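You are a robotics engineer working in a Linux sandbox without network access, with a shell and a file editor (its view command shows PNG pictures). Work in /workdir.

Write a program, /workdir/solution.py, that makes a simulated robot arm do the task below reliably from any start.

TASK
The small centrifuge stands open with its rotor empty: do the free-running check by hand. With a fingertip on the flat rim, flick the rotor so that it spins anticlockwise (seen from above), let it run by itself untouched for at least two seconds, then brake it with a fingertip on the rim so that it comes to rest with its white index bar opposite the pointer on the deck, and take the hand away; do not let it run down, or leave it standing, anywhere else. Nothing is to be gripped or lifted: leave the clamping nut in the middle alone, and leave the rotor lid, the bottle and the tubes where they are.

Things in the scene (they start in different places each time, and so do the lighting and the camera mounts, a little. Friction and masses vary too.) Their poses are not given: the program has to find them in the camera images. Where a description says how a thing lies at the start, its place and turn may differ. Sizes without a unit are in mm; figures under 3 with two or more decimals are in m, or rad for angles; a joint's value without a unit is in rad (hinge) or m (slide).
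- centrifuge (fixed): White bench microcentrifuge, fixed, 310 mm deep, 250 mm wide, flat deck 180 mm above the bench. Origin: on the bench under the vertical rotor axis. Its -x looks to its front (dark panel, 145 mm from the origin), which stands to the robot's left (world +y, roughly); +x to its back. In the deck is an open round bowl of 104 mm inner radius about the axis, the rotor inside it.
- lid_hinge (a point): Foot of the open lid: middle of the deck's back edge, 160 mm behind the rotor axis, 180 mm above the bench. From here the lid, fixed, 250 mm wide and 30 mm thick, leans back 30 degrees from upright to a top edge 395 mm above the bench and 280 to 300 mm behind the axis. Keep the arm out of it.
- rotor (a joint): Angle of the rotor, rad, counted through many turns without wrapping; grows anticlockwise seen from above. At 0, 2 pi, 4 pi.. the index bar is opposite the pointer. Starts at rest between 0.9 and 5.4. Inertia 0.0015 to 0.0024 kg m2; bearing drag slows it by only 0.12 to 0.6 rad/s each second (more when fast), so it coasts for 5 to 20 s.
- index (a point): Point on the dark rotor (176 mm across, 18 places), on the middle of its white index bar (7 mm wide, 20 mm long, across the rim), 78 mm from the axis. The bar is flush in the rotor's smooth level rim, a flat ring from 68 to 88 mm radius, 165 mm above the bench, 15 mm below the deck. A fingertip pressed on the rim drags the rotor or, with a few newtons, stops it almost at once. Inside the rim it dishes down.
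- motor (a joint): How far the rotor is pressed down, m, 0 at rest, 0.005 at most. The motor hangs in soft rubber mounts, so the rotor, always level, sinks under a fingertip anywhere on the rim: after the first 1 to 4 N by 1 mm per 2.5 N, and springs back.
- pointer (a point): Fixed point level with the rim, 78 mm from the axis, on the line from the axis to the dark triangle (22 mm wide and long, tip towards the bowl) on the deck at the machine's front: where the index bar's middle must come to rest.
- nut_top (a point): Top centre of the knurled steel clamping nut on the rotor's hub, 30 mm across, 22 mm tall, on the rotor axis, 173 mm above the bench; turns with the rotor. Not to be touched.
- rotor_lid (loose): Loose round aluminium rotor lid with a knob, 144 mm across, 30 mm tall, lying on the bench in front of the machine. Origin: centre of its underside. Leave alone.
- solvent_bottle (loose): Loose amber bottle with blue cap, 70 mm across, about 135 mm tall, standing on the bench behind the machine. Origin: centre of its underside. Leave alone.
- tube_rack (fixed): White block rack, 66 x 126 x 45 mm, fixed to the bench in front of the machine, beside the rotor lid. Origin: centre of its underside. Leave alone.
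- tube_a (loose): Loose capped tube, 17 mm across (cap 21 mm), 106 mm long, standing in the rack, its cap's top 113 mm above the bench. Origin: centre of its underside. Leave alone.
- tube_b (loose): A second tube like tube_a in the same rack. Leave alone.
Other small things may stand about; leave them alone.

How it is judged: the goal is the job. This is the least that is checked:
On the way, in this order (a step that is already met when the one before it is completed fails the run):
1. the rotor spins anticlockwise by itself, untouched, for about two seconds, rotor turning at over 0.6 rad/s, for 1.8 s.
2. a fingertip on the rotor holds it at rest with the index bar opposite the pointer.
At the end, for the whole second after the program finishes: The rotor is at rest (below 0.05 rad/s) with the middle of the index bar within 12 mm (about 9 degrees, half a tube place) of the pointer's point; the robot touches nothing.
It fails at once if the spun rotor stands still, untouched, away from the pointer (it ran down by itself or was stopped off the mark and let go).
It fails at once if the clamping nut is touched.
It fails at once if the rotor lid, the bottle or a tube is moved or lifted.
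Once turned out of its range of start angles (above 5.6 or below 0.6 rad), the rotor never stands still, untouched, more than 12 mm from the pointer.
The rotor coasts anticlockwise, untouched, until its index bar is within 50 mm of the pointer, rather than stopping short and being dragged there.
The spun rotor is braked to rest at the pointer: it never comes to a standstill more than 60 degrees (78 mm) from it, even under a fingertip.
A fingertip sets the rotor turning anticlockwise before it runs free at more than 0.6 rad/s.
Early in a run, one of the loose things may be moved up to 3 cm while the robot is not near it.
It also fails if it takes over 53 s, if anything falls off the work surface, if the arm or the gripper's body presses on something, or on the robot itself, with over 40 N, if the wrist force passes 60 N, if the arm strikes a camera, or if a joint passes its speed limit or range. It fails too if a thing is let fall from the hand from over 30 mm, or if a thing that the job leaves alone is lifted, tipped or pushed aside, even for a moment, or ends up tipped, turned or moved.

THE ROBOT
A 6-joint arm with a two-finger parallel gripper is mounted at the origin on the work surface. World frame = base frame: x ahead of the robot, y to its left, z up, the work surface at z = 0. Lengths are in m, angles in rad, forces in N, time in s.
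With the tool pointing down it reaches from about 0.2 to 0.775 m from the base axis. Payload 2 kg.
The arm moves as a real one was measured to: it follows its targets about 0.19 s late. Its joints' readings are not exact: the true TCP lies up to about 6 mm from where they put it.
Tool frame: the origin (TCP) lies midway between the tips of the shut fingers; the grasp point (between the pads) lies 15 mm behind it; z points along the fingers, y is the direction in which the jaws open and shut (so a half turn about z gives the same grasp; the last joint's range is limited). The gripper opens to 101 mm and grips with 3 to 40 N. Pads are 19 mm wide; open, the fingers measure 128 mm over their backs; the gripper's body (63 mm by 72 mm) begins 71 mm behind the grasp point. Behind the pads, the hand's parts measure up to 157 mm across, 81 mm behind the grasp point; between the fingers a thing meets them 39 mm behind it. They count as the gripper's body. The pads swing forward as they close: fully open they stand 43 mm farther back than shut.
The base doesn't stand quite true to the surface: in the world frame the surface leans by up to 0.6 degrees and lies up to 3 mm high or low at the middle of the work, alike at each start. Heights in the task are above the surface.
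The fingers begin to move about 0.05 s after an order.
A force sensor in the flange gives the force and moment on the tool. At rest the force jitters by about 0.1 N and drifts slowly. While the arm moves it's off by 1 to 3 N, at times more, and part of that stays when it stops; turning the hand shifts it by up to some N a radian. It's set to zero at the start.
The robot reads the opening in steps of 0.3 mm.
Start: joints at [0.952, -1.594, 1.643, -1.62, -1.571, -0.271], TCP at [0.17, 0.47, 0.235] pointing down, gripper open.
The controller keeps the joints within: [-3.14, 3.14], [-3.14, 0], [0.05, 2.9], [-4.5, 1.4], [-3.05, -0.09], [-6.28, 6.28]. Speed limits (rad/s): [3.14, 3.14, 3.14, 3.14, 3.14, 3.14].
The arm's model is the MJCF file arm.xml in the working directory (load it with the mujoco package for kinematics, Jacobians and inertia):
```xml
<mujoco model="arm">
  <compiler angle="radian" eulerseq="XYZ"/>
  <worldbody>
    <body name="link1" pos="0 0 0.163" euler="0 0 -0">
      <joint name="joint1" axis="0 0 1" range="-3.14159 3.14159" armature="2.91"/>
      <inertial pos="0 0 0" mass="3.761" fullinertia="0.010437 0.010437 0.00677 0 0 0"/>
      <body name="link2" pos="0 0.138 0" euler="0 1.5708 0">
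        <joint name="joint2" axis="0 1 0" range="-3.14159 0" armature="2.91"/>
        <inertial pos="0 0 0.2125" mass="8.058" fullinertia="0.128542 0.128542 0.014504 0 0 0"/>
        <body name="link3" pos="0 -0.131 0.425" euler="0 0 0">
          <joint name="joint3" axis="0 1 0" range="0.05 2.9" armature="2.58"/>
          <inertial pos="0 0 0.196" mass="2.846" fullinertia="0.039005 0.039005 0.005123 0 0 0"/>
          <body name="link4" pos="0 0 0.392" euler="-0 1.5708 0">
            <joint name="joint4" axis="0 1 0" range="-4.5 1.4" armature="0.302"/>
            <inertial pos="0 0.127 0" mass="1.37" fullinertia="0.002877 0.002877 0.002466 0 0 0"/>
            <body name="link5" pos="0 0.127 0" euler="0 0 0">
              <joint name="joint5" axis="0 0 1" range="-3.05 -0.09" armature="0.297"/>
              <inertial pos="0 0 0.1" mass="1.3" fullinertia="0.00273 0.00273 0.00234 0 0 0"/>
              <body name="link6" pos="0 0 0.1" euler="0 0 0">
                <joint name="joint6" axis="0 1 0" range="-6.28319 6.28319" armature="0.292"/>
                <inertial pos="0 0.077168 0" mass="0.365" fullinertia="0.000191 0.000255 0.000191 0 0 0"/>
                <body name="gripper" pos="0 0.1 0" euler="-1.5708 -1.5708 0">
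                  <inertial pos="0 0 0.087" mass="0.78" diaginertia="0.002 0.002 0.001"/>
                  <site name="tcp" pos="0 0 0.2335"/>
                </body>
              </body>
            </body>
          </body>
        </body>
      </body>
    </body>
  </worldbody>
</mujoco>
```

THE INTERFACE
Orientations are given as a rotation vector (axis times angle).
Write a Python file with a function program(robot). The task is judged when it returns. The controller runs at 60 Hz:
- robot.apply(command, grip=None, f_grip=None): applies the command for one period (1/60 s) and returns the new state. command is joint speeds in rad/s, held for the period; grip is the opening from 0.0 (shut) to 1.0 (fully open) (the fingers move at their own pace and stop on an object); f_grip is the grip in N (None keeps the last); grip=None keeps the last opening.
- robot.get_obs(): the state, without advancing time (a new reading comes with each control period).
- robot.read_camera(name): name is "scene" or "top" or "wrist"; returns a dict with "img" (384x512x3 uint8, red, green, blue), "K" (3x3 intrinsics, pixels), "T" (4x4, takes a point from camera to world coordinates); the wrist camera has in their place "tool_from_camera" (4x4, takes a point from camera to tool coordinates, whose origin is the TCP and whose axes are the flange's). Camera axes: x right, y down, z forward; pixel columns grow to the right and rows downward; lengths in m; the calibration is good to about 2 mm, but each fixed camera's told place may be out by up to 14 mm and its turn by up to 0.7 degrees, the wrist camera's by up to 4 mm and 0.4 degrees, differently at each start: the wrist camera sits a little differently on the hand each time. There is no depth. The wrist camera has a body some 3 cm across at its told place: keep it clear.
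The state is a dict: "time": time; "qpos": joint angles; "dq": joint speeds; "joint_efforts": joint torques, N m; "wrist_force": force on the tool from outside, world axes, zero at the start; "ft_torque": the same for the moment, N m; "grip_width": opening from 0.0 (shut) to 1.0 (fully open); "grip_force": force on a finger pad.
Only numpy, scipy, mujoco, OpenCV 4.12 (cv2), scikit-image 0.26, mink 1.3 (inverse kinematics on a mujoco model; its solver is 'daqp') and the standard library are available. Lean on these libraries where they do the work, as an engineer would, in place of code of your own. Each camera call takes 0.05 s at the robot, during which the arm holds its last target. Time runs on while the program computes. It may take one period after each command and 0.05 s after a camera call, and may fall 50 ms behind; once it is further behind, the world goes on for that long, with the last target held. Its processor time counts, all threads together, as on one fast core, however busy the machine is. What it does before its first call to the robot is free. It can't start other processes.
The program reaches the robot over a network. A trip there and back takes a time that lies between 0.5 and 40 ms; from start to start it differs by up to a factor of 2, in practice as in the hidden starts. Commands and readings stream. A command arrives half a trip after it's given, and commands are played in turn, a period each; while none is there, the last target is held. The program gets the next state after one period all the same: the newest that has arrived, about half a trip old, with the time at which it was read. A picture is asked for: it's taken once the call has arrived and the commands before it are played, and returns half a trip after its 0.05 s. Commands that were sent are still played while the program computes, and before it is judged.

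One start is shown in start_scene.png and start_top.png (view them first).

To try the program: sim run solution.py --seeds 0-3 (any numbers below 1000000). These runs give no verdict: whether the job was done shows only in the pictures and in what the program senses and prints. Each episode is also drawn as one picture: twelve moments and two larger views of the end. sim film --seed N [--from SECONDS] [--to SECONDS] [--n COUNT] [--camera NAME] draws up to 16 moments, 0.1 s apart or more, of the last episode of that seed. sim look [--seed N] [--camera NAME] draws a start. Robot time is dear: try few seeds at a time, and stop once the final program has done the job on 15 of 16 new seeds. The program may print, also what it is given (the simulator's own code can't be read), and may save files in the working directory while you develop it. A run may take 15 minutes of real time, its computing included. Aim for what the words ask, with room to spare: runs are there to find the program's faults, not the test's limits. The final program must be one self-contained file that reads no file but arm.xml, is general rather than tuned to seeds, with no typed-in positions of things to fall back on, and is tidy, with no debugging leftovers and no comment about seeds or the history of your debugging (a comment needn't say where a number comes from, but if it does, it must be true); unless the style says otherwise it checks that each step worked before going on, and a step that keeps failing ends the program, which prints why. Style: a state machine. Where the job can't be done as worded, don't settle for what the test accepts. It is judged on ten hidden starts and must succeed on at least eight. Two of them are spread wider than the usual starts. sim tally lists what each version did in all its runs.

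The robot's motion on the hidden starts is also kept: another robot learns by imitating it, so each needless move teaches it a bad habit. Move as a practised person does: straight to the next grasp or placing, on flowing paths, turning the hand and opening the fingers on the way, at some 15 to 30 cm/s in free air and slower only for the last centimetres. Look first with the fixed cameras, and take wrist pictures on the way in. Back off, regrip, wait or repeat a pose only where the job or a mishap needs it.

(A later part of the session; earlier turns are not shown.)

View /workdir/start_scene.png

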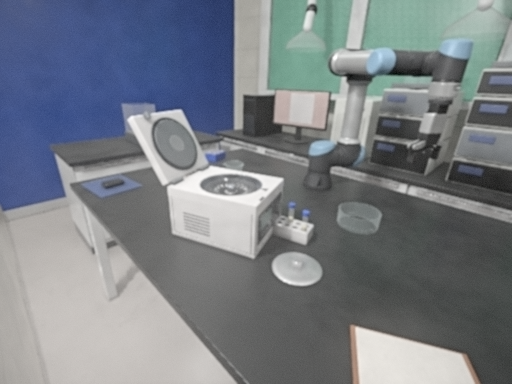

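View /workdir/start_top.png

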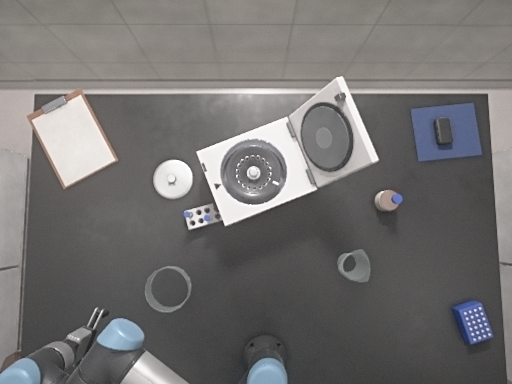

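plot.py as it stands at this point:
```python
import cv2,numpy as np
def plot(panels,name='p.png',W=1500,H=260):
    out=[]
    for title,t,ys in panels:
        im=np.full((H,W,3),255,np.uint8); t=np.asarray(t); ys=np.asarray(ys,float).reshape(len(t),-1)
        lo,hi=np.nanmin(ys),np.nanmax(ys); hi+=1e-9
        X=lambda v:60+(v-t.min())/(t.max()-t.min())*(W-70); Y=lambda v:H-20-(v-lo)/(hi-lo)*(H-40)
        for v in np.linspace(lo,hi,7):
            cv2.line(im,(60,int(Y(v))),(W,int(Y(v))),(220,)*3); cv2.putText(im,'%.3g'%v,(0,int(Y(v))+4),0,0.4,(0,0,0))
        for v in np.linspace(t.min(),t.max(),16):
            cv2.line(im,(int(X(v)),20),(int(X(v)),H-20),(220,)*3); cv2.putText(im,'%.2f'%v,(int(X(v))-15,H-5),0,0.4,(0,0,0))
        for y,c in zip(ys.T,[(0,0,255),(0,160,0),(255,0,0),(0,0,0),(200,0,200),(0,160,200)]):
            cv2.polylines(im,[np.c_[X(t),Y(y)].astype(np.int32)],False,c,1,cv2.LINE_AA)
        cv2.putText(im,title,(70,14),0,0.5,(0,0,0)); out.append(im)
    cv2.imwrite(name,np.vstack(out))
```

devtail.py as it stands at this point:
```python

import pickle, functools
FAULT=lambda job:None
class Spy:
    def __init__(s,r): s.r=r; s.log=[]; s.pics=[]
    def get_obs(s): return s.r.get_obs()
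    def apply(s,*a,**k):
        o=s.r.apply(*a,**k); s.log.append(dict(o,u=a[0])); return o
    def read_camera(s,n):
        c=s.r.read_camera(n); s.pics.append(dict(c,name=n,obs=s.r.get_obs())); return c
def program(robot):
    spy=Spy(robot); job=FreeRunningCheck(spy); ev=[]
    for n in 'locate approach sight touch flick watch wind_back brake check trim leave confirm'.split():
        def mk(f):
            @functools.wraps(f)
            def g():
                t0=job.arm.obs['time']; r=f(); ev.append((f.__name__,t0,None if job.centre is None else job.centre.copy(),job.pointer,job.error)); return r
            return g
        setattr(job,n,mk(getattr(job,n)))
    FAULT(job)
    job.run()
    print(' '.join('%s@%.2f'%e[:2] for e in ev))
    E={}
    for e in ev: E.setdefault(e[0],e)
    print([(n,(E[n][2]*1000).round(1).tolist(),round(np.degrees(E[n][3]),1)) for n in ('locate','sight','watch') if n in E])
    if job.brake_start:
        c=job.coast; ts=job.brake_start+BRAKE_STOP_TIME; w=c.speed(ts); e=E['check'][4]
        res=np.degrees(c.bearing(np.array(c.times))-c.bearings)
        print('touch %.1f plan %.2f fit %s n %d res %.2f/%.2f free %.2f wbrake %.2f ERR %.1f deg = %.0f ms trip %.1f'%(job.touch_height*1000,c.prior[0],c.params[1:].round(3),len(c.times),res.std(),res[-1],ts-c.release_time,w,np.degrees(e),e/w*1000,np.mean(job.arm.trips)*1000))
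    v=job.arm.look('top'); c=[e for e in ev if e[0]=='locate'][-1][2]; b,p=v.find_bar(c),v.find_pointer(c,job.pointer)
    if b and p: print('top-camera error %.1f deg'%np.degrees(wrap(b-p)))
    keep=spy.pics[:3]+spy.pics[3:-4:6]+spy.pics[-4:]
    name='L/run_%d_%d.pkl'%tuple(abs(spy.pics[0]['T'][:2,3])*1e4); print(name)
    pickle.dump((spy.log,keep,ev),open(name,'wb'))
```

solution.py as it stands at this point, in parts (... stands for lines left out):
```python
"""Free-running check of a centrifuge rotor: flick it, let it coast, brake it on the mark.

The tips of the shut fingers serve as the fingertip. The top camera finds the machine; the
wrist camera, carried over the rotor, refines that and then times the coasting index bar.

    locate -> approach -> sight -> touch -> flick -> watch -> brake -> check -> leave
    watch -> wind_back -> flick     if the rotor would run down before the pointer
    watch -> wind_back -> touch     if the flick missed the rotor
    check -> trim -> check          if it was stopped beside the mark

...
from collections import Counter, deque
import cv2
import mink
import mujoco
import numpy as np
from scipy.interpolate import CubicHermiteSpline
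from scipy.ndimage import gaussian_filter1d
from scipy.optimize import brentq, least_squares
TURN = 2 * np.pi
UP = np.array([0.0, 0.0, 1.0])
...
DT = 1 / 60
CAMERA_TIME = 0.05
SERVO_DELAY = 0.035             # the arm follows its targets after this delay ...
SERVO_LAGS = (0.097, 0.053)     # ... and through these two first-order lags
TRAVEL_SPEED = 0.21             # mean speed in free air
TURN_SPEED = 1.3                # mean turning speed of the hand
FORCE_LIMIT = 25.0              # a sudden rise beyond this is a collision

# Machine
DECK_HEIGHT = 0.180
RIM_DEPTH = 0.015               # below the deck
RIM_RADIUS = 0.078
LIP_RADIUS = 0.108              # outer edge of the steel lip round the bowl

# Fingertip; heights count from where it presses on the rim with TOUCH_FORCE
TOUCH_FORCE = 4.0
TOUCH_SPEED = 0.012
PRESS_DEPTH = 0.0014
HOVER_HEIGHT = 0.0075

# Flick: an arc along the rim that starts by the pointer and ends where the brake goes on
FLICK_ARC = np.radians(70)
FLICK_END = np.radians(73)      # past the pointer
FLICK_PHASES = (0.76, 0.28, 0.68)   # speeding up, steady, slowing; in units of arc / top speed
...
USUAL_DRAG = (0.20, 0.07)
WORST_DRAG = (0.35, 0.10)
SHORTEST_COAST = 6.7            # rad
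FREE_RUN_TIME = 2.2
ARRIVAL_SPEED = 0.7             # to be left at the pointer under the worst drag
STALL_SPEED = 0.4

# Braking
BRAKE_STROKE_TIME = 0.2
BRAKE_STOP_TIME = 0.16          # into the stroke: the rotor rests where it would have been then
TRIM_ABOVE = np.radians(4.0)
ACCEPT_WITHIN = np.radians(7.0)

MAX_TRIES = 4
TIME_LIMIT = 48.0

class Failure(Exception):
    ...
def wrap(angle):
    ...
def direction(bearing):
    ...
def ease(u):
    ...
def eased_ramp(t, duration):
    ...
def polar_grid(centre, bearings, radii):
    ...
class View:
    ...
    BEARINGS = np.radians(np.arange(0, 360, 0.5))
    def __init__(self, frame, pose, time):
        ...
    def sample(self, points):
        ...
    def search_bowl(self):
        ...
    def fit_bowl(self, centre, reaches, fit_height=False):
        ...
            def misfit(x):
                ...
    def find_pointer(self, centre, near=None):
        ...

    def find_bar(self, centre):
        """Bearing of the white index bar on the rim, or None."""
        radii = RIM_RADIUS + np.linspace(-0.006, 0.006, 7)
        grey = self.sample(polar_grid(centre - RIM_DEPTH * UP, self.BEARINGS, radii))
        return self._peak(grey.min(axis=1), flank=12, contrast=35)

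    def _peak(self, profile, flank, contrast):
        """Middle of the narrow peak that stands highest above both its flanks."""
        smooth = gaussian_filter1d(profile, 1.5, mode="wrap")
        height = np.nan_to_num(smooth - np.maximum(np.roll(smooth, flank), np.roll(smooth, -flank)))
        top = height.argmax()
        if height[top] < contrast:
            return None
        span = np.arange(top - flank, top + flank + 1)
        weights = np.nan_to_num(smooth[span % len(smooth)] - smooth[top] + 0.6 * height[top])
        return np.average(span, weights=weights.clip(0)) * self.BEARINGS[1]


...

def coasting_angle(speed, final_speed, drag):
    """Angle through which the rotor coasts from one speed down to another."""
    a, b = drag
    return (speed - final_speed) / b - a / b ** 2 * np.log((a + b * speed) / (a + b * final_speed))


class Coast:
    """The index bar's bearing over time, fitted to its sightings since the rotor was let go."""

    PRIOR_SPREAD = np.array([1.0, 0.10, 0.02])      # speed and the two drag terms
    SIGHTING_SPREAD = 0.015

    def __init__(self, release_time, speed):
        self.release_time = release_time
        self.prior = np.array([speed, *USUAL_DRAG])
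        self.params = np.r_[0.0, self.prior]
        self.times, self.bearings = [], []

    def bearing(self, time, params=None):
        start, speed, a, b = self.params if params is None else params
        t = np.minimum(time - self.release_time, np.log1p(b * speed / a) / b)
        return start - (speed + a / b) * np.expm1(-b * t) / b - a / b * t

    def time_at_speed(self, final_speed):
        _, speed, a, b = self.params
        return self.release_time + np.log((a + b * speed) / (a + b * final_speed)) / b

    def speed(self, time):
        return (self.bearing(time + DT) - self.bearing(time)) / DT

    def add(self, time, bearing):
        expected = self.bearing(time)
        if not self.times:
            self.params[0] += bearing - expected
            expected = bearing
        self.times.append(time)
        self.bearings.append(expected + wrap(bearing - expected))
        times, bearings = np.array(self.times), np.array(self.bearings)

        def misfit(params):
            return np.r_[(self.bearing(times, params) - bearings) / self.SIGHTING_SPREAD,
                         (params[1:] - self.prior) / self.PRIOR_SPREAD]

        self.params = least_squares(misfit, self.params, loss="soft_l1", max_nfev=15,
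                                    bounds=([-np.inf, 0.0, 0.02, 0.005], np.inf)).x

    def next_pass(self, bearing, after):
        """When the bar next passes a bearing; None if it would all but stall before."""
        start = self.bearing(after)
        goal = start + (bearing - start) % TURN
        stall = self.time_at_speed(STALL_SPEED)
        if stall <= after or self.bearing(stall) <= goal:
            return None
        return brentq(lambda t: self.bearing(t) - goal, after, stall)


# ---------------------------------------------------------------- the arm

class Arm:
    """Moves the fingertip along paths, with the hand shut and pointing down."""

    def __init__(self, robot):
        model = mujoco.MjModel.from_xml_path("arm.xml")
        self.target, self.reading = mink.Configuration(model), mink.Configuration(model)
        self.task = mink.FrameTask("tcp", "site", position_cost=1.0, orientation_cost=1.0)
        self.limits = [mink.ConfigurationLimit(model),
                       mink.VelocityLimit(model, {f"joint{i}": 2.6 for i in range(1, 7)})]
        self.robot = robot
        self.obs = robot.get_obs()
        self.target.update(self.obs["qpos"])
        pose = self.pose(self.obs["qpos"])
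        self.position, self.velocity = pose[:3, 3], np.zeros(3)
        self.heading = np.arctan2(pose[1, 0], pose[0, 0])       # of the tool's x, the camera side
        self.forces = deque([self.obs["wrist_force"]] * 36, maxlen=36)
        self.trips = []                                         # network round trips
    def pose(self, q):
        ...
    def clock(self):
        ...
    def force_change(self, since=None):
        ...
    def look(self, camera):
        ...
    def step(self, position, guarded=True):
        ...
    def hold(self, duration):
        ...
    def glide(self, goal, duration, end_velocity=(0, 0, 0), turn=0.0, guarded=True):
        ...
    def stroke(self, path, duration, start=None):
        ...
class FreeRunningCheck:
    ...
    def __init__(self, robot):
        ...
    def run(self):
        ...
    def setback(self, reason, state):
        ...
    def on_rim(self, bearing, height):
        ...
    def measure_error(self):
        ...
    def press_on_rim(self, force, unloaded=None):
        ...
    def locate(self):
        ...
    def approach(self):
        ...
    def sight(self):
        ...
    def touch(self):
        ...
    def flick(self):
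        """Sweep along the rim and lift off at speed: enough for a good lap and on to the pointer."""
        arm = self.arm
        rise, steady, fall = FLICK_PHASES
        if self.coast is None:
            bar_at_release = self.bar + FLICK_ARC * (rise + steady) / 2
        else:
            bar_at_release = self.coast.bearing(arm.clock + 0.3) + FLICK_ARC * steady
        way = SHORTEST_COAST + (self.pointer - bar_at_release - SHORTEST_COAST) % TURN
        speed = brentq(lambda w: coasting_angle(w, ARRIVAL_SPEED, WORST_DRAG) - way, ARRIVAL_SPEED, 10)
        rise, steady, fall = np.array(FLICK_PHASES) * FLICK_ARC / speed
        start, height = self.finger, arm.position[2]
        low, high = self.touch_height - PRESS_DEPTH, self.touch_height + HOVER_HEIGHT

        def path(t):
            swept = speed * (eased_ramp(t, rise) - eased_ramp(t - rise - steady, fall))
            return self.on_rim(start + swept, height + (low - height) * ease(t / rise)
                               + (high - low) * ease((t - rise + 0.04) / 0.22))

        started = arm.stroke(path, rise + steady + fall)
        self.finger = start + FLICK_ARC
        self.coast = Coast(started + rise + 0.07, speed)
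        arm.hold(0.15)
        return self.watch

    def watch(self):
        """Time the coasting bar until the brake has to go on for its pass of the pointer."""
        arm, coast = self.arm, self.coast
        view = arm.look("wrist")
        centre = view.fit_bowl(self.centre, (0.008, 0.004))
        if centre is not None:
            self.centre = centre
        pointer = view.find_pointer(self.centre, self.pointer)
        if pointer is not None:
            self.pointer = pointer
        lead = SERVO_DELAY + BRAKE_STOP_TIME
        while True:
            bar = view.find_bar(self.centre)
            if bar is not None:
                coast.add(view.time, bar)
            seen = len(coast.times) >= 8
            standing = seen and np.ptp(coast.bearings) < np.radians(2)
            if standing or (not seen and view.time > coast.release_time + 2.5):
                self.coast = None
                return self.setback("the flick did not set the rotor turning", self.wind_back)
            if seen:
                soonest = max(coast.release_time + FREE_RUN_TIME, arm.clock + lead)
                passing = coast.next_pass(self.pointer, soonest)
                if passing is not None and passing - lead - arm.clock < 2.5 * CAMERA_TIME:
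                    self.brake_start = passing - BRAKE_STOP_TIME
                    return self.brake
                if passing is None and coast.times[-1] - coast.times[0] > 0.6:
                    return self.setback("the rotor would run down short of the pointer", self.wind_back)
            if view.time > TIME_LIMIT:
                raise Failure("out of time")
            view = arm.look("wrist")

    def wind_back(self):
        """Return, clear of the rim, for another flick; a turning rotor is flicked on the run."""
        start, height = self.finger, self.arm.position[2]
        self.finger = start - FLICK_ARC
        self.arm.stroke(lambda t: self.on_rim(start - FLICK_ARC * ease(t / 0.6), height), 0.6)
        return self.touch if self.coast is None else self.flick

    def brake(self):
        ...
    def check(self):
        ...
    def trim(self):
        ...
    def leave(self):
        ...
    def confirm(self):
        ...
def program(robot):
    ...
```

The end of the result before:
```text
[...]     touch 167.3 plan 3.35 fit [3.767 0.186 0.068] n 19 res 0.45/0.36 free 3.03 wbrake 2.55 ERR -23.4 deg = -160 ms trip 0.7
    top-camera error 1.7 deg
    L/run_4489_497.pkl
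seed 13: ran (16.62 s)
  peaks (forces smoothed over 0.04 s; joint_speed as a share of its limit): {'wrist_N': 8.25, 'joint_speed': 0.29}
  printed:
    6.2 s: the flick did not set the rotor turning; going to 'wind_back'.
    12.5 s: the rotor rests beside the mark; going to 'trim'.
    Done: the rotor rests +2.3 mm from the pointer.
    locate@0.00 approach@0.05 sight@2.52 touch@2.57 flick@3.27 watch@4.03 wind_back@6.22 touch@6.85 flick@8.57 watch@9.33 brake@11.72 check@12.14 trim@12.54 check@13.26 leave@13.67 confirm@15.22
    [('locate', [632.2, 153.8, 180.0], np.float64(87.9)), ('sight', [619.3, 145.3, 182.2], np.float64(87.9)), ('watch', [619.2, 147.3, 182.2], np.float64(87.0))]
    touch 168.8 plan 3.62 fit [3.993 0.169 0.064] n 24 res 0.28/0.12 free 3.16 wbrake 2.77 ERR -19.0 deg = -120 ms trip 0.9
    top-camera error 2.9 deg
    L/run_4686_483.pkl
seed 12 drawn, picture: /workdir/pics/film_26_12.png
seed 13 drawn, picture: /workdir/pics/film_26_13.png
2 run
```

```bash
cd /workdir; cat > w2.py <<'E'
import pickle,sys,solution as S; from plot import *
P=[];ims=[]
for f in sys.argv[1:]:
    log,pics,ev=pickle.load(open(f,'rb')); a=S.Arm(type('R',(),{'get_obs':lambda s:log[0]})())
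    tb=[e[1] for e in ev if e[0]=='brake'][0]; log=[l for l in log if tb<l['time']<tb+0.85]
    g=lambda k:np.array([l[k] for l in log]); t=g('time'); p=np.array([a.pose(q)[:3,3] for q in g('qpos')])
    P+=[('F',t,g('wrist_force')-g('wrist_force')[0]),('p',t,(p-p[0])*1000)]
    ims+=[pics[i]['img'] for i in (-6,-5,-3)]; print([p['obs']['time'] for p in pics[-7:]])
plot(P,H=190)
cv2.imwrite('a.png',np.vstack([np.hstack(ims[i:i+3]) for i in range(0,len(ims),3)])[:,:,::-1])
E
python3 w2.py L/run_4369_417.pkl L/run_4416_232.pkl L/run_4485_347.pkl L/run_4489_497.pkl
```

View /workdir/p.png

```bash
cd /workdir; sim film --seed 6 --from 7.3 --to 8.5 --n 12 --camera wrist
```

```text
[7.0417, 7.3417, 8.2333, 9.2667, 9.4667, 11.0667, 11.1167]
[10.6083, 10.9083, 11.2083, 12.9833, 13.1833, 14.7833, 14.8333]
[6.8333, 7.1333, 7.4417, 8.2917, 8.4917, 10.0917, 10.1417]
[8.8833, 9.1833, 9.4917, 11.3917, 11.5917, 13.1917, 13.2417]
```

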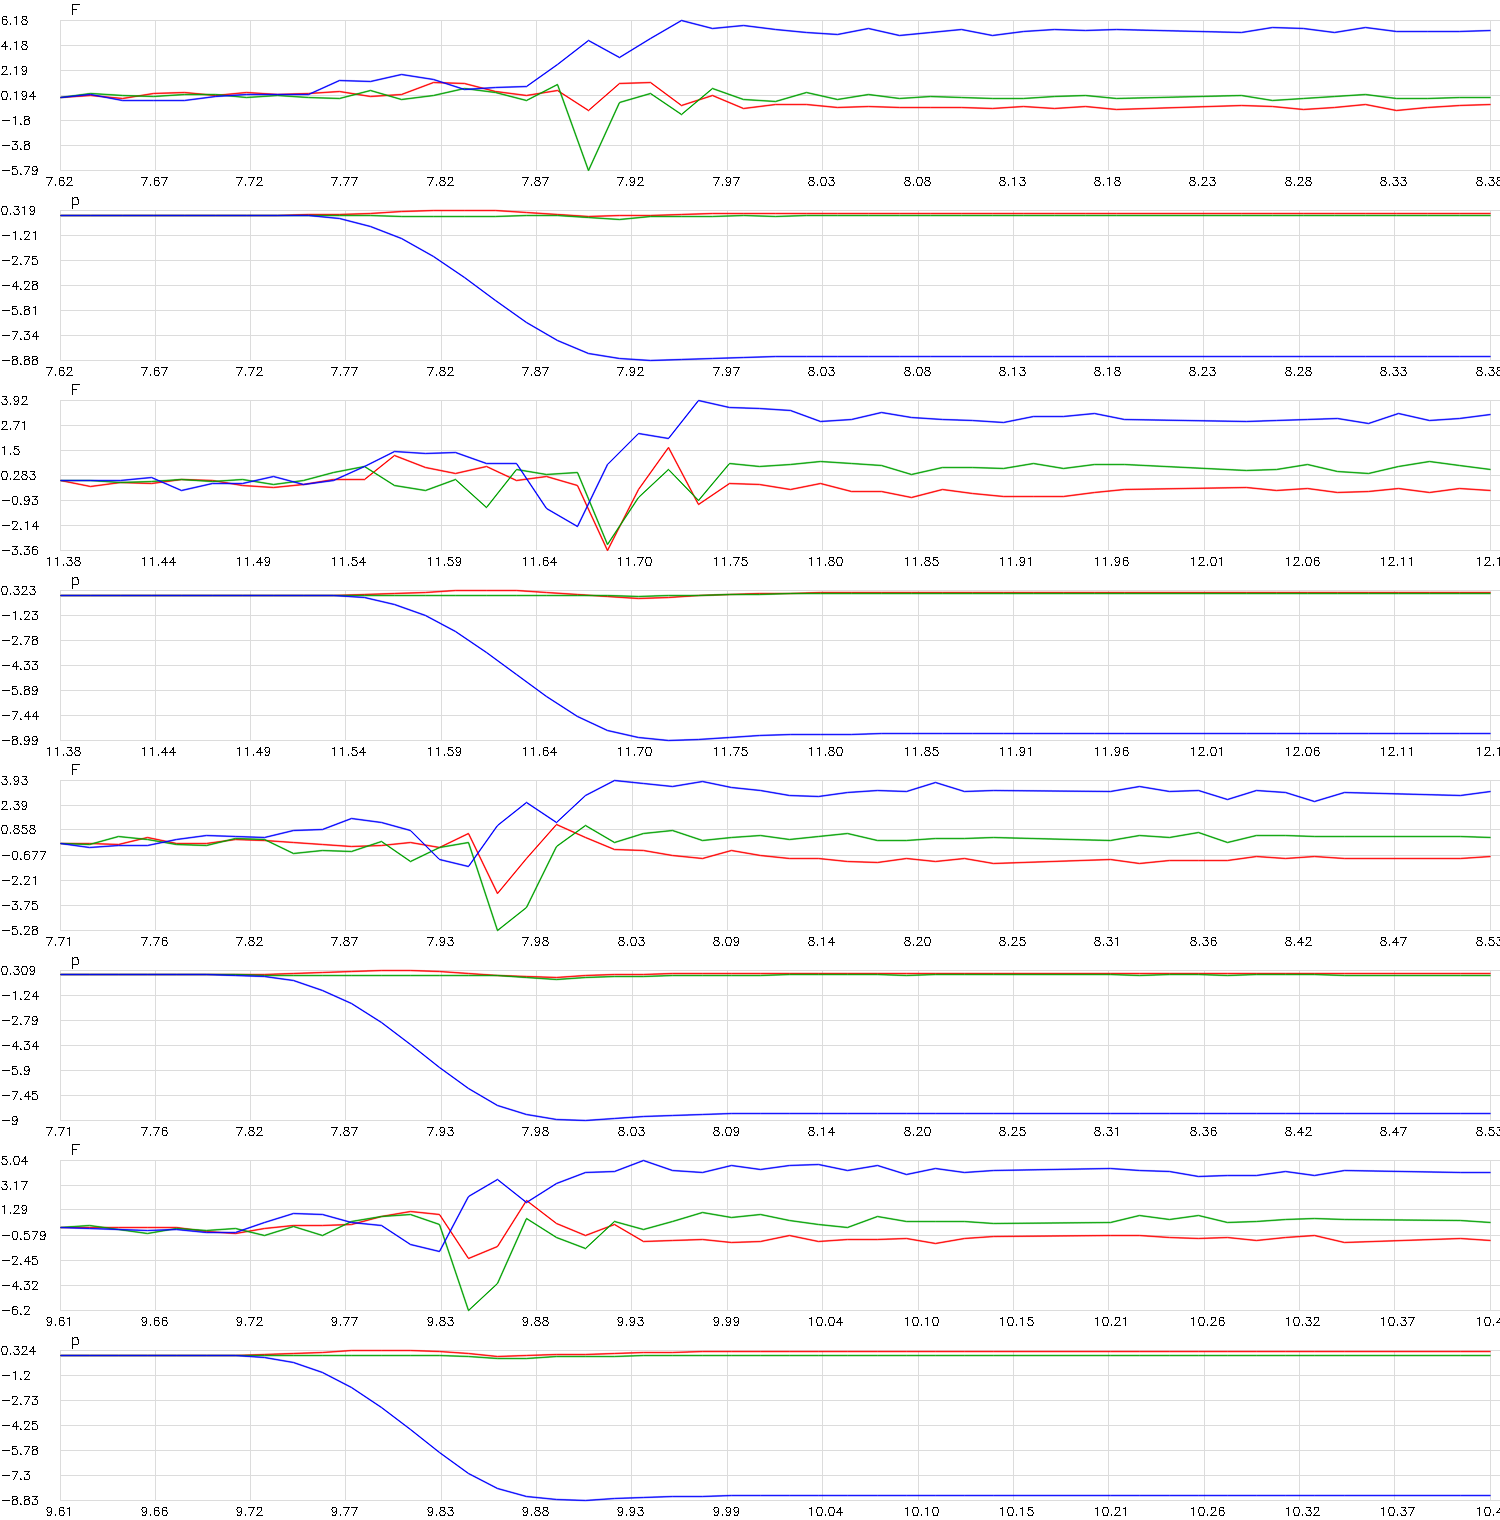

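```text
picture: /workdir/pics/part_0_6.png
```

View /workdir/pics/part_0_6.png

```bash
cd /workdir; cat > t2.py <<'E'
import pickle,sys,solution as S,numpy as np
for f in sys.argv[1:]:
    log,pics,ev=pickle.load(open(f,'rb')); a=S.Arm(type('R',(),{'get_obs':lambda s:log[0]})())
    e=[e for e in ev if e[0]=='watch'][-1]; print(f,e[1])
    for p in pics[2:-1]:
        v=S.View(p,a.pose(p['obs']['qpos'])@p['tool_from_camera'],0); b=v.find_bar(e[2])
        print(round(p['obs']['time']-0.05,3), b and round(np.degrees(S.wrap(b-e[3])),1))
E
python3 t2.py L/run_4369_417.pkl L/run_4416_232.pkl
```

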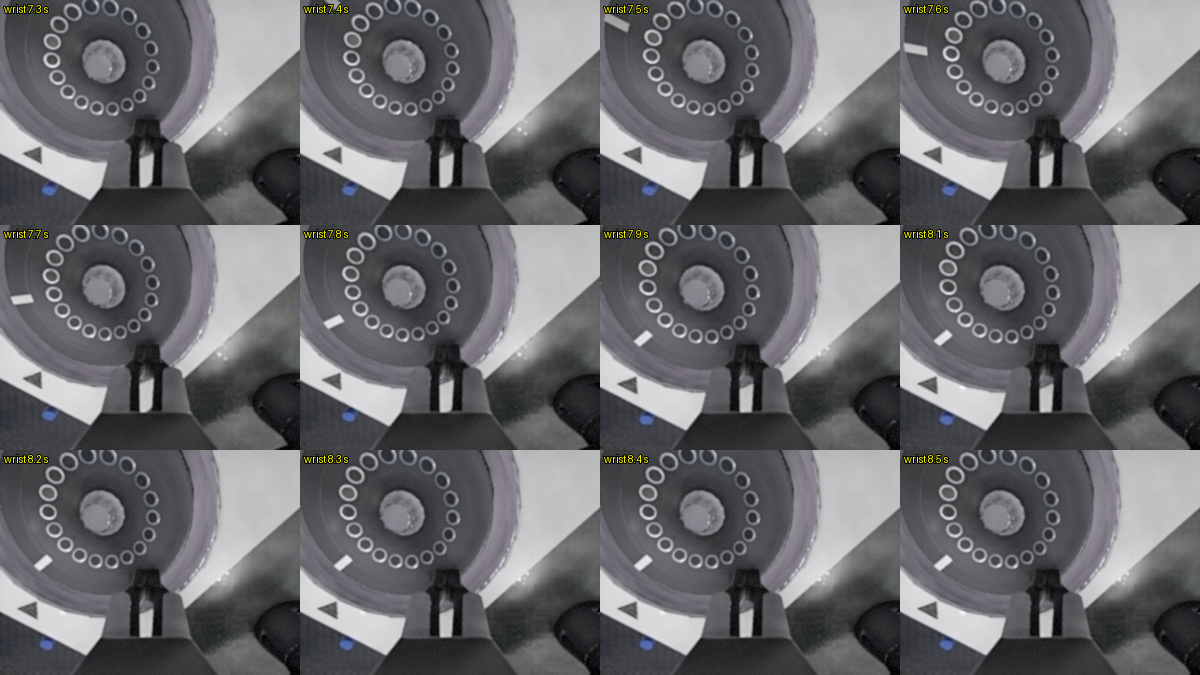

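```text
L/run_4369_417.pkl 4.8167
4.817 None
4.867 95.3
5.175 None
5.475 None
5.775 None
6.083 7.3
6.383 None
6.683 131.1
6.992 None
7.292 None
8.183 -13.6
9.217 1.3
9.417 1.3
11.017 0.4
L/run_4416_232.pkl 8.0333
5.483 None
5.533 None
5.842 None
6.142 -30.8
6.442 -12.2
8.133 None
8.433 None
8.733 None
9.042 -23.5
9.342 27.4
9.65 None
9.95 126.1
10.25 None
10.558 None
10.858 None
11.158 None
12.933 0.6
13.133 0.6
14.733 -0.9
```

```bash
cd /workdir; cat > t3.py <<'E'
import pickle,solution as S; from plot import *
from scipy.optimize import least_squares
from scipy.ndimage import gaussian_filter1d
B=S.View.BEARINGS
def holes(v,c,dz,r0,r1):
    g=v.sample(S.polar_grid(c-dz*S.UP,B,np.linspace(r0,r1,8))).mean(1)
    g=np.nan_to_num(g/gaussian_filter1d(g,15,mode='wrap')-1)
    z=(g*np.exp(18j*B)).mean(); return np.angle(z)/18,abs(z)
ims=[];P=[]
for f,c in {'570':[0.5682,0.0647,0.17994],'494':[0.4908,0.2298,0.1795],'623':[0.6225,0.0526,0.1794]}.items():
    log,pics=pickle.load(open(f'L/r2_{f}.pkl','rb')); c=np.array(c)
    V=[S.View(p,p['T'],p['obs']['time']-0.05) for p in pics[6:75]]
    for dz in (0.02,0.03): ims.append(np.nan_to_num(V[5].sample(S.polar_grid(c-dz*S.UP,np.radians(np.arange(0,360,.25)),np.arange(0.03,0.07,0.0004)))).T)
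    t=np.array([v.time for v in V]); t-=t[0]
    for dz,r0,r1 in [(0.025,0.044,0.056),(0.025,0.047,0.053),(0.03,0.046,0.056),(0.025,0.04,0.06)]:
        H=np.array([holes(v,c,dz,r0,r1) for v in V]); th=np.unwrap(H[:,0]-3*t,period=2*np.pi/18)+3*t
        def mod(p,t): k=p[2]/p[3]; return p[0]+(p[1]+k)*(1-np.exp(-p[3]*t))/p[3]-k*t
        r=least_squares(lambda p:(mod(p,t)-th)/0.003,[0,3,0.15,0.06],loss='cauchy'); print(f,dz,r0,r1,r.x.round(3),np.degrees(np.median(abs(r.fun))*0.003).round(3),H[:,1].min().round(3))
    P.append(('res',t,np.degrees(r.fun*0.003)))
    print([round(np.degrees(S.wrap(b-x)),1) for b,x in zip([v.find_bar(c) for v in V],th) if b])
plot(P,H=160); cv2.imwrite('a.png',np.vstack([np.vstack(ims).astype(np.uint8),cv2.imread('p.png',0)[:,:1440]]))
E
python3 t3.py
```

View /workdir/a.png

```text
570 0.025 0.044 0.056 [-0.062  3.417  0.156  0.074] 0.041 0.044
570 0.025 0.047 0.053 [-0.062  3.416  0.161  0.073] 0.037 0.072
570 0.03 0.046 0.056 [-0.061  3.416  0.166  0.071] 0.038 0.056
570 0.025 0.04 0.06 [0.012 3.42  0.11  0.09 ] 0.205 0.006
[np.float64(-75.1), np.float64(-75.4), np.float64(-75.4), np.float64(-76.0), np.float64(-75.5), np.float64(-75.8), np.float64(-75.6), np.float64(-75.0), np.float64(-75.2), np.float64(-74.7), np.float64(-74.6), np.float64(-74.5), np.float64(-74.6), np.float64(-74.0), np.float64(-73.8), np.float64(-71.4), np.float64(-72.7), np.float64(-72.3), np.float64(-72.8), np.float64(-72.7), np.float64(-73.0), np.float64(-72.9), np.float64(-72.9), np.float64(-73.4), np.float64(-73.2), np.float64(-73.5), np.float64(-74.9), np.float64(-75.5), np.float64(-75.3), np.float64(-75.3), np.float64(-76.1), np.float64(-75.5), np.float64(-75.6), np.float64(-75.6), np.float64(-75.3), np.float64(-75.0), np.float64(-75.1), np.float64(-74.9), np.float64(-74.8), np.float64(-74.7), np.float64(-74.9), np.float64(-74.3), np.float64(-74.4)]
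494 0.025 0.044 0.056 [-0.117  3.476  0.133  0.075] 0.091 0.032
494 0.025 0.047 0.053 [-0.116  3.476  0.128  0.077] 0.043 0.072
494 0.03 0.046 0.056 [-0.119  3.476  0.125  0.078] 0.078 0.039
494 0.025 0.04 0.06 [ 0.189  3.368  0.796 -0.16 ] 0.69 0.001
[np.float64(15.0), np.float64(12.8), np.float64(14.9), np.float64(13.3), np.float64(13.5), np.float64(11.7), np.float64(14.3), np.float64(12.3), np.float64(14.4), np.float64(12.0), np.float64(14.6), np.float64(13.8), np.float64(14.5), np.float64(15.3), np.float64(16.4), np.float64(16.3), np.float64(17.1), np.float64(16.1), np.float64(17.2), np.float64(15.2), np.float64(15.3), np.float64(15.4), np.float64(13.9), np.float64(16.7), np.float64(14.2), np.float64(14.5), np.float64(12.2), np.float64(14.7), np.float64(14.0), np.float64(13.8), np.float64(14.3), np.float64(12.0), np.float64(13.5), np.float64(13.9), np.float64(11.4), np.float64(14.9), np.float64(13.2), np.float64(12.9), np.float64(14.7), np.float64(13.8), np.float64(13.1), np.float64(15.1), np.float64(12.7), np.float64(16.3), np.float64(14.7), np.float64(17.0), np.float64(16.9)]
623 0.025 0.044 0.056 [-0.109  3.333  0.147  0.061] 0.089 0.032
623 0.025 0.047 0.053 [-0.123  3.337  0.12   0.07 ] 0.038 0.083
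623 0.03 0.046 0.056 [-0.121  3.336  0.14   0.063] 0.044 0.05
623 0.025 0.04 0.06 [-0.008  3.321  0.301  0.006] 0.186 0.007
[np.float64(62.7), np.float64(63.1), np.float64(63.0), np.float64(63.6), np.float64(63.2), np.float64(63.3), np.float64(63.3), np.float64(63.2), np.float64(63.6), np.float64(63.4), np.float64(65.6), np.float64(64.3), np.float64(64.4), np.float64(64.3), np.float64(64.4), np.float64(64.4), np.float64(64.7), np.float64(64.5), np.float64(64.9), np.float64(64.7), np.float64(63.1), np.float64(62.7), np.float64(62.5), np.float64(62.7), np.float64(62.5), np.float64(62.4), np.float64(62.9), np.float64(62.7), np.float64(63.2), np.float64(63.1), np.float64(63.1), np.float64(63.4), np.float64(63.0), np.float64(63.2), np.float64(63.3), np.float64(63.2), np.float64(63.2), np.float64(63.3), np.float64(63.4), np.float64(65.5), np.float64(64.6), np.float64(64.3), np.float64(64.6), np.float64(64.0), np.float64(64.3), np.float64(64.6), np.float64(64.0), np.float64(64.4), np.float64(64.4), np.float64(64.2), np.float64(64.4)]
```

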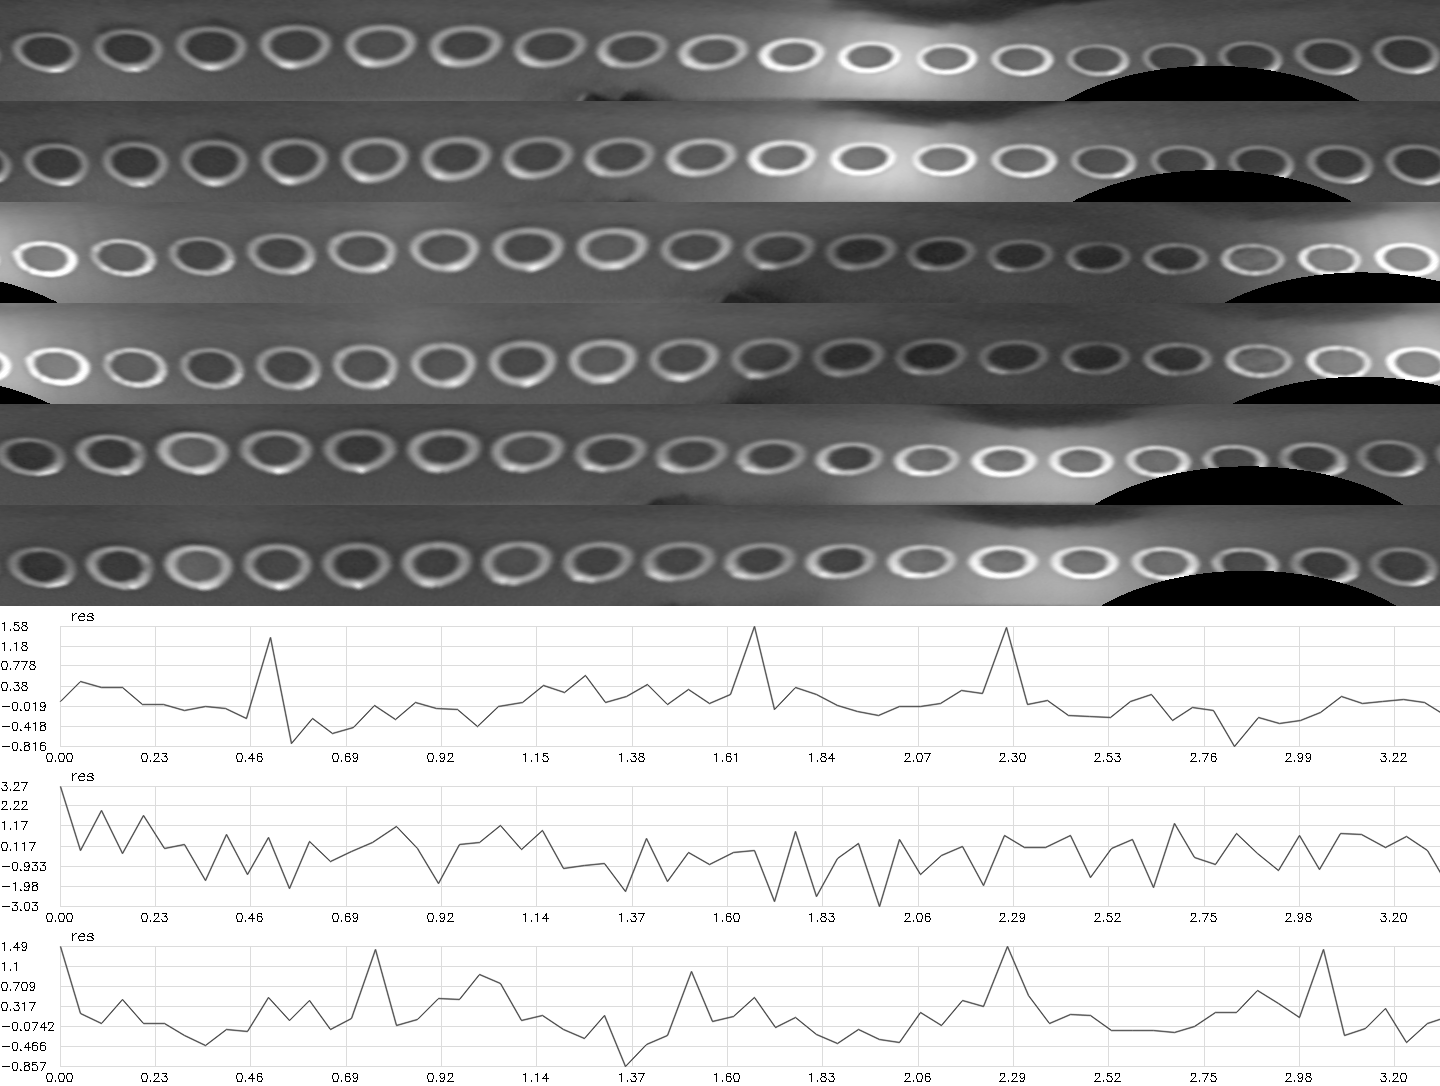

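```bash
cd /workdir; python3 - <<'E'
s=open('solution.py').read()
def R(a,b):
    global s
    assert s.count(a)==1,a
    s=s.replace(a,b)
R("""LIP_RADIUS = 0.108 ""","""PLACES = 18                     # tube holes, evenly spaced in a ring
HOLE_RADIUS, HOLE_DEPTH = 0.052, 0.028      # roughly, from the axis and below the deck
LIP_RADIUS = 0.108 """)
R('''    def _peak(''','''    def hole_pattern(self, centre):
        """The ring of tube holes as phasors, by sector and radius, that turn once per tube place."""
        radii = HOLE_RADIUS + np.linspace(-0.008, 0.008, 12)
        grey = self.sample(polar_grid(centre - HOLE_DEPTH * UP, self.BEARINGS, radii))
        waves = np.log1p(grey) * np.exp(1j * PLACES * self.BEARINGS)[:, None]
        return np.nan_to_num(waves.reshape(PLACES, -1, len(radii)).mean(axis=1))

    def _peak(''')
R("radii = RIM_RADIUS + np.linspace(-0.006, 0.006, 7)","radii = RIM_RADIUS + np.linspace(-0.006, 0.003, 6)")
a=s.index("class Coast:"); b=s.index("    def next_pass")
s=s[:a]+'''class Coast:
    """The index bar's bearing over time since the rotor was let go.

    The tube holes, always in view, tell how the rotor turns and slows; the bar, in view for
    part of each lap, tells where on the rotor it sits.
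    """

    PRIOR_SPREAD = np.array([1.0, 0.10, 0.02])      # speed and the two drag terms
    PHASE_SPREAD = 0.005

    def __init__(self, release_time, speed, bar_at_release):
        self.release_time = release_time
        self.prior = np.array([speed, *USUAL_DRAG])
        self.params = np.r_[0.0, self.prior]        # angle and speed at release, drag
        self.offset = bar_at_release                # bearing of the bar less the rotor's angle
        self.first_pattern = None
        self.times, self.angles, self.phases = [], [], []
        self.bar_offsets = []

    def angle(self, time, params):
        start, speed, a, b = params
        t = np.minimum(time - self.release_time, np.log1p(b * speed / a) / b)
        return start - (speed + a / b) * np.expm1(-b * t) / b - a / b * t

    def bearing(self, time):
        return self.angle(time, self.params) + self.offset

    def time_at_speed(self, final_speed):
        _, speed, a, b = self.params
        return self.release_time + np.log((a + b * speed) / (a + b * final_speed)) / b

    def is_standing(self):
        return np.all(np.abs(self.phases) < np.radians(1))

    def add(self, time, pattern, bar):
        """Take in one picture's hole pattern and its bearing of the bar, if seen."""
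        expected = self.angle(time, self.params)
        if self.first_pattern is None:
            self.first_pattern = pattern
            self.params[0] -= expected
            self.offset += expected
            expected = 0.0
        phase = np.angle(np.vdot(self.first_pattern, pattern)) / PLACES
        self.times.append(time)
        self.phases.append(phase)
        self.angles.append(expected + wrap(PLACES * (phase - expected)) / PLACES)
        times, angles = np.array(self.times), np.array(self.angles)

        def misfit(params):
            return np.r_[(self.angle(times, params) - angles) / self.PHASE_SPREAD,
                         (params[1:] - self.prior) / self.PRIOR_SPREAD]

        self.params = least_squares(misfit, self.params, loss="soft_l1", max_nfev=15,
                                    bounds=([-np.inf, 0.0, 0.02, 0.005], np.inf)).x
        if bar is not None:
            self.bar_offsets.append(np.exp(1j * (bar - angles[-1])))
            self.offset = np.angle(np.mean(self.bar_offsets))

    def is_locked(self):
        """Whether the bar has been seen often enough, and in step with the holes."""
        return len(self.bar_offsets) >= 5 and abs(np.mean(self.bar_offsets)) > 0.9

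'''+s[b:]
R("Coast(started + rise + 0.07, speed)","Coast(started + rise + 0.07, speed, bar_at_release)")
a=s.index("        while True:\n            bar = view"); b=s.index("    def wind_back")
s=s[:a]+'''        while view.time < TIME_LIMIT:
            coast.add(view.time, view.hole_pattern(self.centre), view.find_bar(self.centre))
            if len(coast.times) >= 12:
                if coast.is_standing():
                    self.coast = None
                    return self.setback("the flick did not set the rotor turning", self.wind_back)
                soonest = max(coast.release_time + FREE_RUN_TIME, arm.clock + lead)
                passing = coast.next_pass(self.pointer, soonest)
                if passing is None:
                    return self.setback("the rotor would run down short of the pointer", self.wind_back)
                if coast.is_locked() and passing - lead - arm.clock < 2.5 * CAMERA_TIME:
                    self.brake_start = passing - BRAKE_STOP_TIME
                    return self.brake
            view = arm.look("wrist")
        raise Failure("out of time")

'''+s[b:]
R("and then times the coasting index bar.","and then times the coasting rotor.")
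R("PRESS_DEPTH = 0.0014","PRESS_DEPTH = 0.0018")
R("BRAKE_STOP_TIME = 0.16  ","BRAKE_STOP_TIME = 0.15  ")
open('solution.py','w').write(s)
d=open('devtail.py').read()
d=d.replace("w=c.speed(ts)","w=(c.bearing(ts+.01)-c.bearing(ts))*100").replace("c.bearing(np.array(c.times))-c.bearings","c.angle(np.array(c.times),c.params)-c.angles").replace("len(c.times)","len(c.bar_offsets)").replace("res[-1]","np.degrees(np.angle(np.array(c.bar_offsets)*np.exp(-1j*c.offset))).std()")
open('devtail.py','w').write(d)
E
cat > t3.py <<'E'
import pickle,solution as S,numpy as np,time
for f,c in {'570':[0.5682,0.0647,0.17994],'494':[0.4908,0.2298,0.1795],'623':[0.6225,0.0526,0.1794]}.items():
  log,pics=pickle.load(open(f'L/r2_{f}.pkl','rb'))
  V=[S.View(p,p['T'],p['obs']['time']-0.05) for p in pics[6:75]]
  for dc,w in (([0,0,0],3.2),([0.003,0,0.003],2.0),([0,-0.004,-0.003],5.5)):
    cc=np.array(c)+dc; co=S.Coast(V[0].time-0.45,w,0); pr=[];tt=[]
    for v in V:
        t=time.time(); co.add(v.time,v.hole_pattern(cc),v.find_bar(cc)); tt.append(time.time()-t); pr.append(np.degrees(co.angle(V[-1].time,co.params)))
    print(f,co.params.round(3),np.degrees(np.median(abs(co.angle(np.array(co.times),co.params)-co.angles))).round(3),(np.array(pr)-pr[-1])[11::8].round(1),np.degrees(co.offset).round(1),len(co.bar_offsets),co.is_locked(),round(max(tt),4))
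E
python3 t3.py
```

```text
570 [-1.577  3.6    0.169  0.07 ] 0.04 [-10.8   0.4  -0.1  -0.5  -0.1  -0.1   0.    0.1] -73.7 45 True 0.0093
570 [-1.576  3.6    0.171  0.069] 0.092 [-10.   -0.7   0.1  -0.2  -0.   -0.1   0.1   0.1] -72.5 38 True 0.01
570 [-1.578  3.598  0.176  0.067] 0.066 [-15.3   2.2   0.4  -0.3   0.   -0.1   0.    0.1] -74.9 11 True 0.0075
494 [-1.574  3.65   0.16   0.066] 0.179 [-24.3  -8.6   0.4   0.2  -0.   -0.1  -0.    0.1] 21.5 49 True 0.0087
494 [-1.575  3.65   0.159  0.066] 0.138 [-22.   -7.3  -0.1   0.    0.   -0.1  -0.    0. ] 22.3 49 True 0.0081
494 [-1.575  3.652  0.153  0.069] 0.18 [-24.4 -10.6  -0.6  -0.2  -0.3  -0.3  -0.    0.1] 19.4 23 True 0.0089
623 [-1.512  3.501  0.13   0.067] 0.078 [-31.   -6.7  -1.2  -0.5  -0.1  -0.    0.    0. ] 61.4 51 True 0.0075
623 [-1.512  3.501  0.13   0.067] 0.095 [-29.   -6.3  -1.2  -0.6  -0.1   0.    0.    0. ] 62.1 51 True 0.0075
623 [-1.514  3.502  0.126  0.069] 0.056 [-29.6  -8.6  -0.9  -0.6  -0.3  -0.1   0.1   0. ] 59.3 25 True 0.0102
```

```bash
cd /workdir; sed -i 's/np.linspace(-0.006, 0.003, 6)/np.linspace(-0.004, 0.003, 6)/' solution.py; cat solution.py devtail.py > dev.py; sim run dev.py --seeds 6,10,14-19 2>&1 | grep -v -e drawn -e "\[('loc"
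```

```text
seed 6: ran (11.42 s)
  peaks (forces smoothed over 0.04 s; joint_speed as a share of its limit): {'wrist_N': 8.53, 'joint_speed': 0.25}
  printed:
    Done: the rotor rests -4.5 mm from the pointer.
    locate@0.00 approach@0.05 sight@2.42 touch@2.47 flick@4.10 watch@4.82 brake@7.65 check@8.07 leave@8.47 confirm@10.02
    touch 167.7 plan 4.03 fit [4.44 0.18 0.07] n 33 res 0.20/1.13 free 3.48 wbrake 2.92 ERR -2.7 deg = -16 ms trip 0.5
    top-camera error -1.1 deg
    L/run_4369_417.pkl
seed 10: ran (11.17 s)
  peaks (forces smoothed over 0.04 s; joint_speed as a share of its limit): {'wrist_N': 8.19, 'joint_speed': 0.29}
  printed:
    Done: the rotor rests -3.8 mm from the pointer.
    locate@0.00 approach@0.05 sight@2.67 touch@2.72 flick@3.88 watch@4.72 brake@7.39 check@7.81 leave@8.21 confirm@9.76
    touch 169.4 plan 3.24 fit [3.253 0.197 0.075] n 36 res 0.19/1.46 free 3.38 wbrake 1.94 ERR -2.2 deg = -20 ms trip 0.6
    top-camera error -0.0 deg
    L/run_4416_232.pkl
seed 14: ran (11.11 s)
  peaks (forces smoothed over 0.04 s; joint_speed as a share of its limit): {'wrist_N': 8.49, 'joint_speed': 0.22}
  printed:
    Done: the rotor rests -1.8 mm from the pointer.
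    locate@0.00 approach@0.05 sight@2.67 touch@2.72 flick@4.13 watch@5.00 brake@7.33 check@7.76 leave@8.16 confirm@9.71
    touch 168.6 plan 3.08 fit [3.369 0.24  0.083] n 29 res 0.31/0.49 free 3.06 wbrake 1.96 ERR -0.5 deg = -4 ms trip 0.5
    top-camera error -1.7 deg
    L/run_4728_572.pkl
seed 15: ran (10.51 s)
  peaks (forces smoothed over 0.04 s; joint_speed as a share of its limit): {'wrist_N': 8.69, 'joint_speed': 0.39}
  printed:
    Done: the rotor rests -1.9 mm from the pointer.
    locate@0.00 approach@0.05 sight@2.15 touch@2.20 flick@3.70 watch@4.55 brake@6.72 check@7.16 leave@7.56 confirm@9.11
    touch 168.7 plan 3.17 fit [3.42  0.151 0.067] n 27 res 0.28/1.69 free 2.91 wbrake 2.42 ERR -1.2 deg = -8 ms trip 0.5
    top-camera error 0.3 deg
    L/run_4787_223.pkl
seed 16: ran (11.44 s)
  peaks (forces smoothed over 0.04 s; joint_speed as a share of its limit): {'wrist_N': 9.22, 'joint_speed': 0.29}
  printed:
    Done: the rotor rests -3.9 mm from the pointer.
    locate@0.00 approach@0.05 sight@2.73 touch@2.78 flick@4.42 watch@5.28 brake@7.66 check@8.09 leave@8.49 confirm@10.04
    touch 169.2 plan 3.10 fit [3.245 0.197 0.07 ] n 29 res 0.33/0.82 free 3.11 wbrake 2.06 ERR -2.5 deg = -21 ms trip 0.5
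    top-camera error -2.9 deg
    L/run_4258_352.pkl
seed 17: ran (11.82 s)
  peaks (forces smoothed over 0.04 s; joint_speed as a share of its limit): {'wrist_N': 10.42, 'joint_speed': 0.27}
  printed:
    8.0 s: the rotor rests beside the mark; going to 'trim'.
    Done: the rotor rests +0.4 mm from the pointer.
    locate@0.00 approach@0.05 sight@2.37 touch@2.42 flick@4.12 watch@4.92 brake@7.20 check@7.60 trim@8.00 check@8.47 leave@8.87 confirm@10.42
    touch 167.9 plan 3.47 fit [3.925 0.154 0.064] n 27 res 0.28/0.93 free 2.96 wbrake 2.83 ERR -4.2 deg = -26 ms trip 0.6
    top-camera error -0.2 deg
    L/run_4443_667.pkl
seed 18: ran (12.08 s)
  peaks (forces smoothed over 0.04 s; joint_speed as a share of its limit): {'wrist_N': 9.75, 'joint_speed': 0.32}
  printed:
    Done: the rotor rests -3.3 mm from the pointer.
    locate@0.00 approach@0.05 sight@2.53 touch@2.58 flick@4.27 watch@4.98 brake@8.32 check@8.73 leave@9.13 confirm@10.68
    touch 168.9 plan 4.04 fit [4.26  0.209 0.087] n 40 res 0.28/0.95 free 3.98 wbrake 2.31 ERR -2.0 deg = -15 ms trip 0.5
    top-camera error -3.6 deg
    L/run_4778_402.pkl
seed 19: ran (10.41 s)
  peaks (forces smoothed over 0.04 s; joint_speed as a share of its limit): {'wrist_N': 9.05, 'joint_speed': 0.34}
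  printed:
    Done: the rotor rests -2.9 mm from the pointer.
    locate@0.00 approach@0.05 sight@2.13 touch@2.18 flick@3.47 watch@4.27 brake@6.64 check@7.06 leave@7.46 confirm@9.01
    touch 168.6 plan 3.41 fit [3.754 0.179 0.069] n 31 res 0.28/1.55 free 3.06 wbrake 2.54 ERR -1.4 deg = -9 ms trip 0.5
    top-camera error -0.2 deg
    L/run_4703_412.pkl
8 run
```

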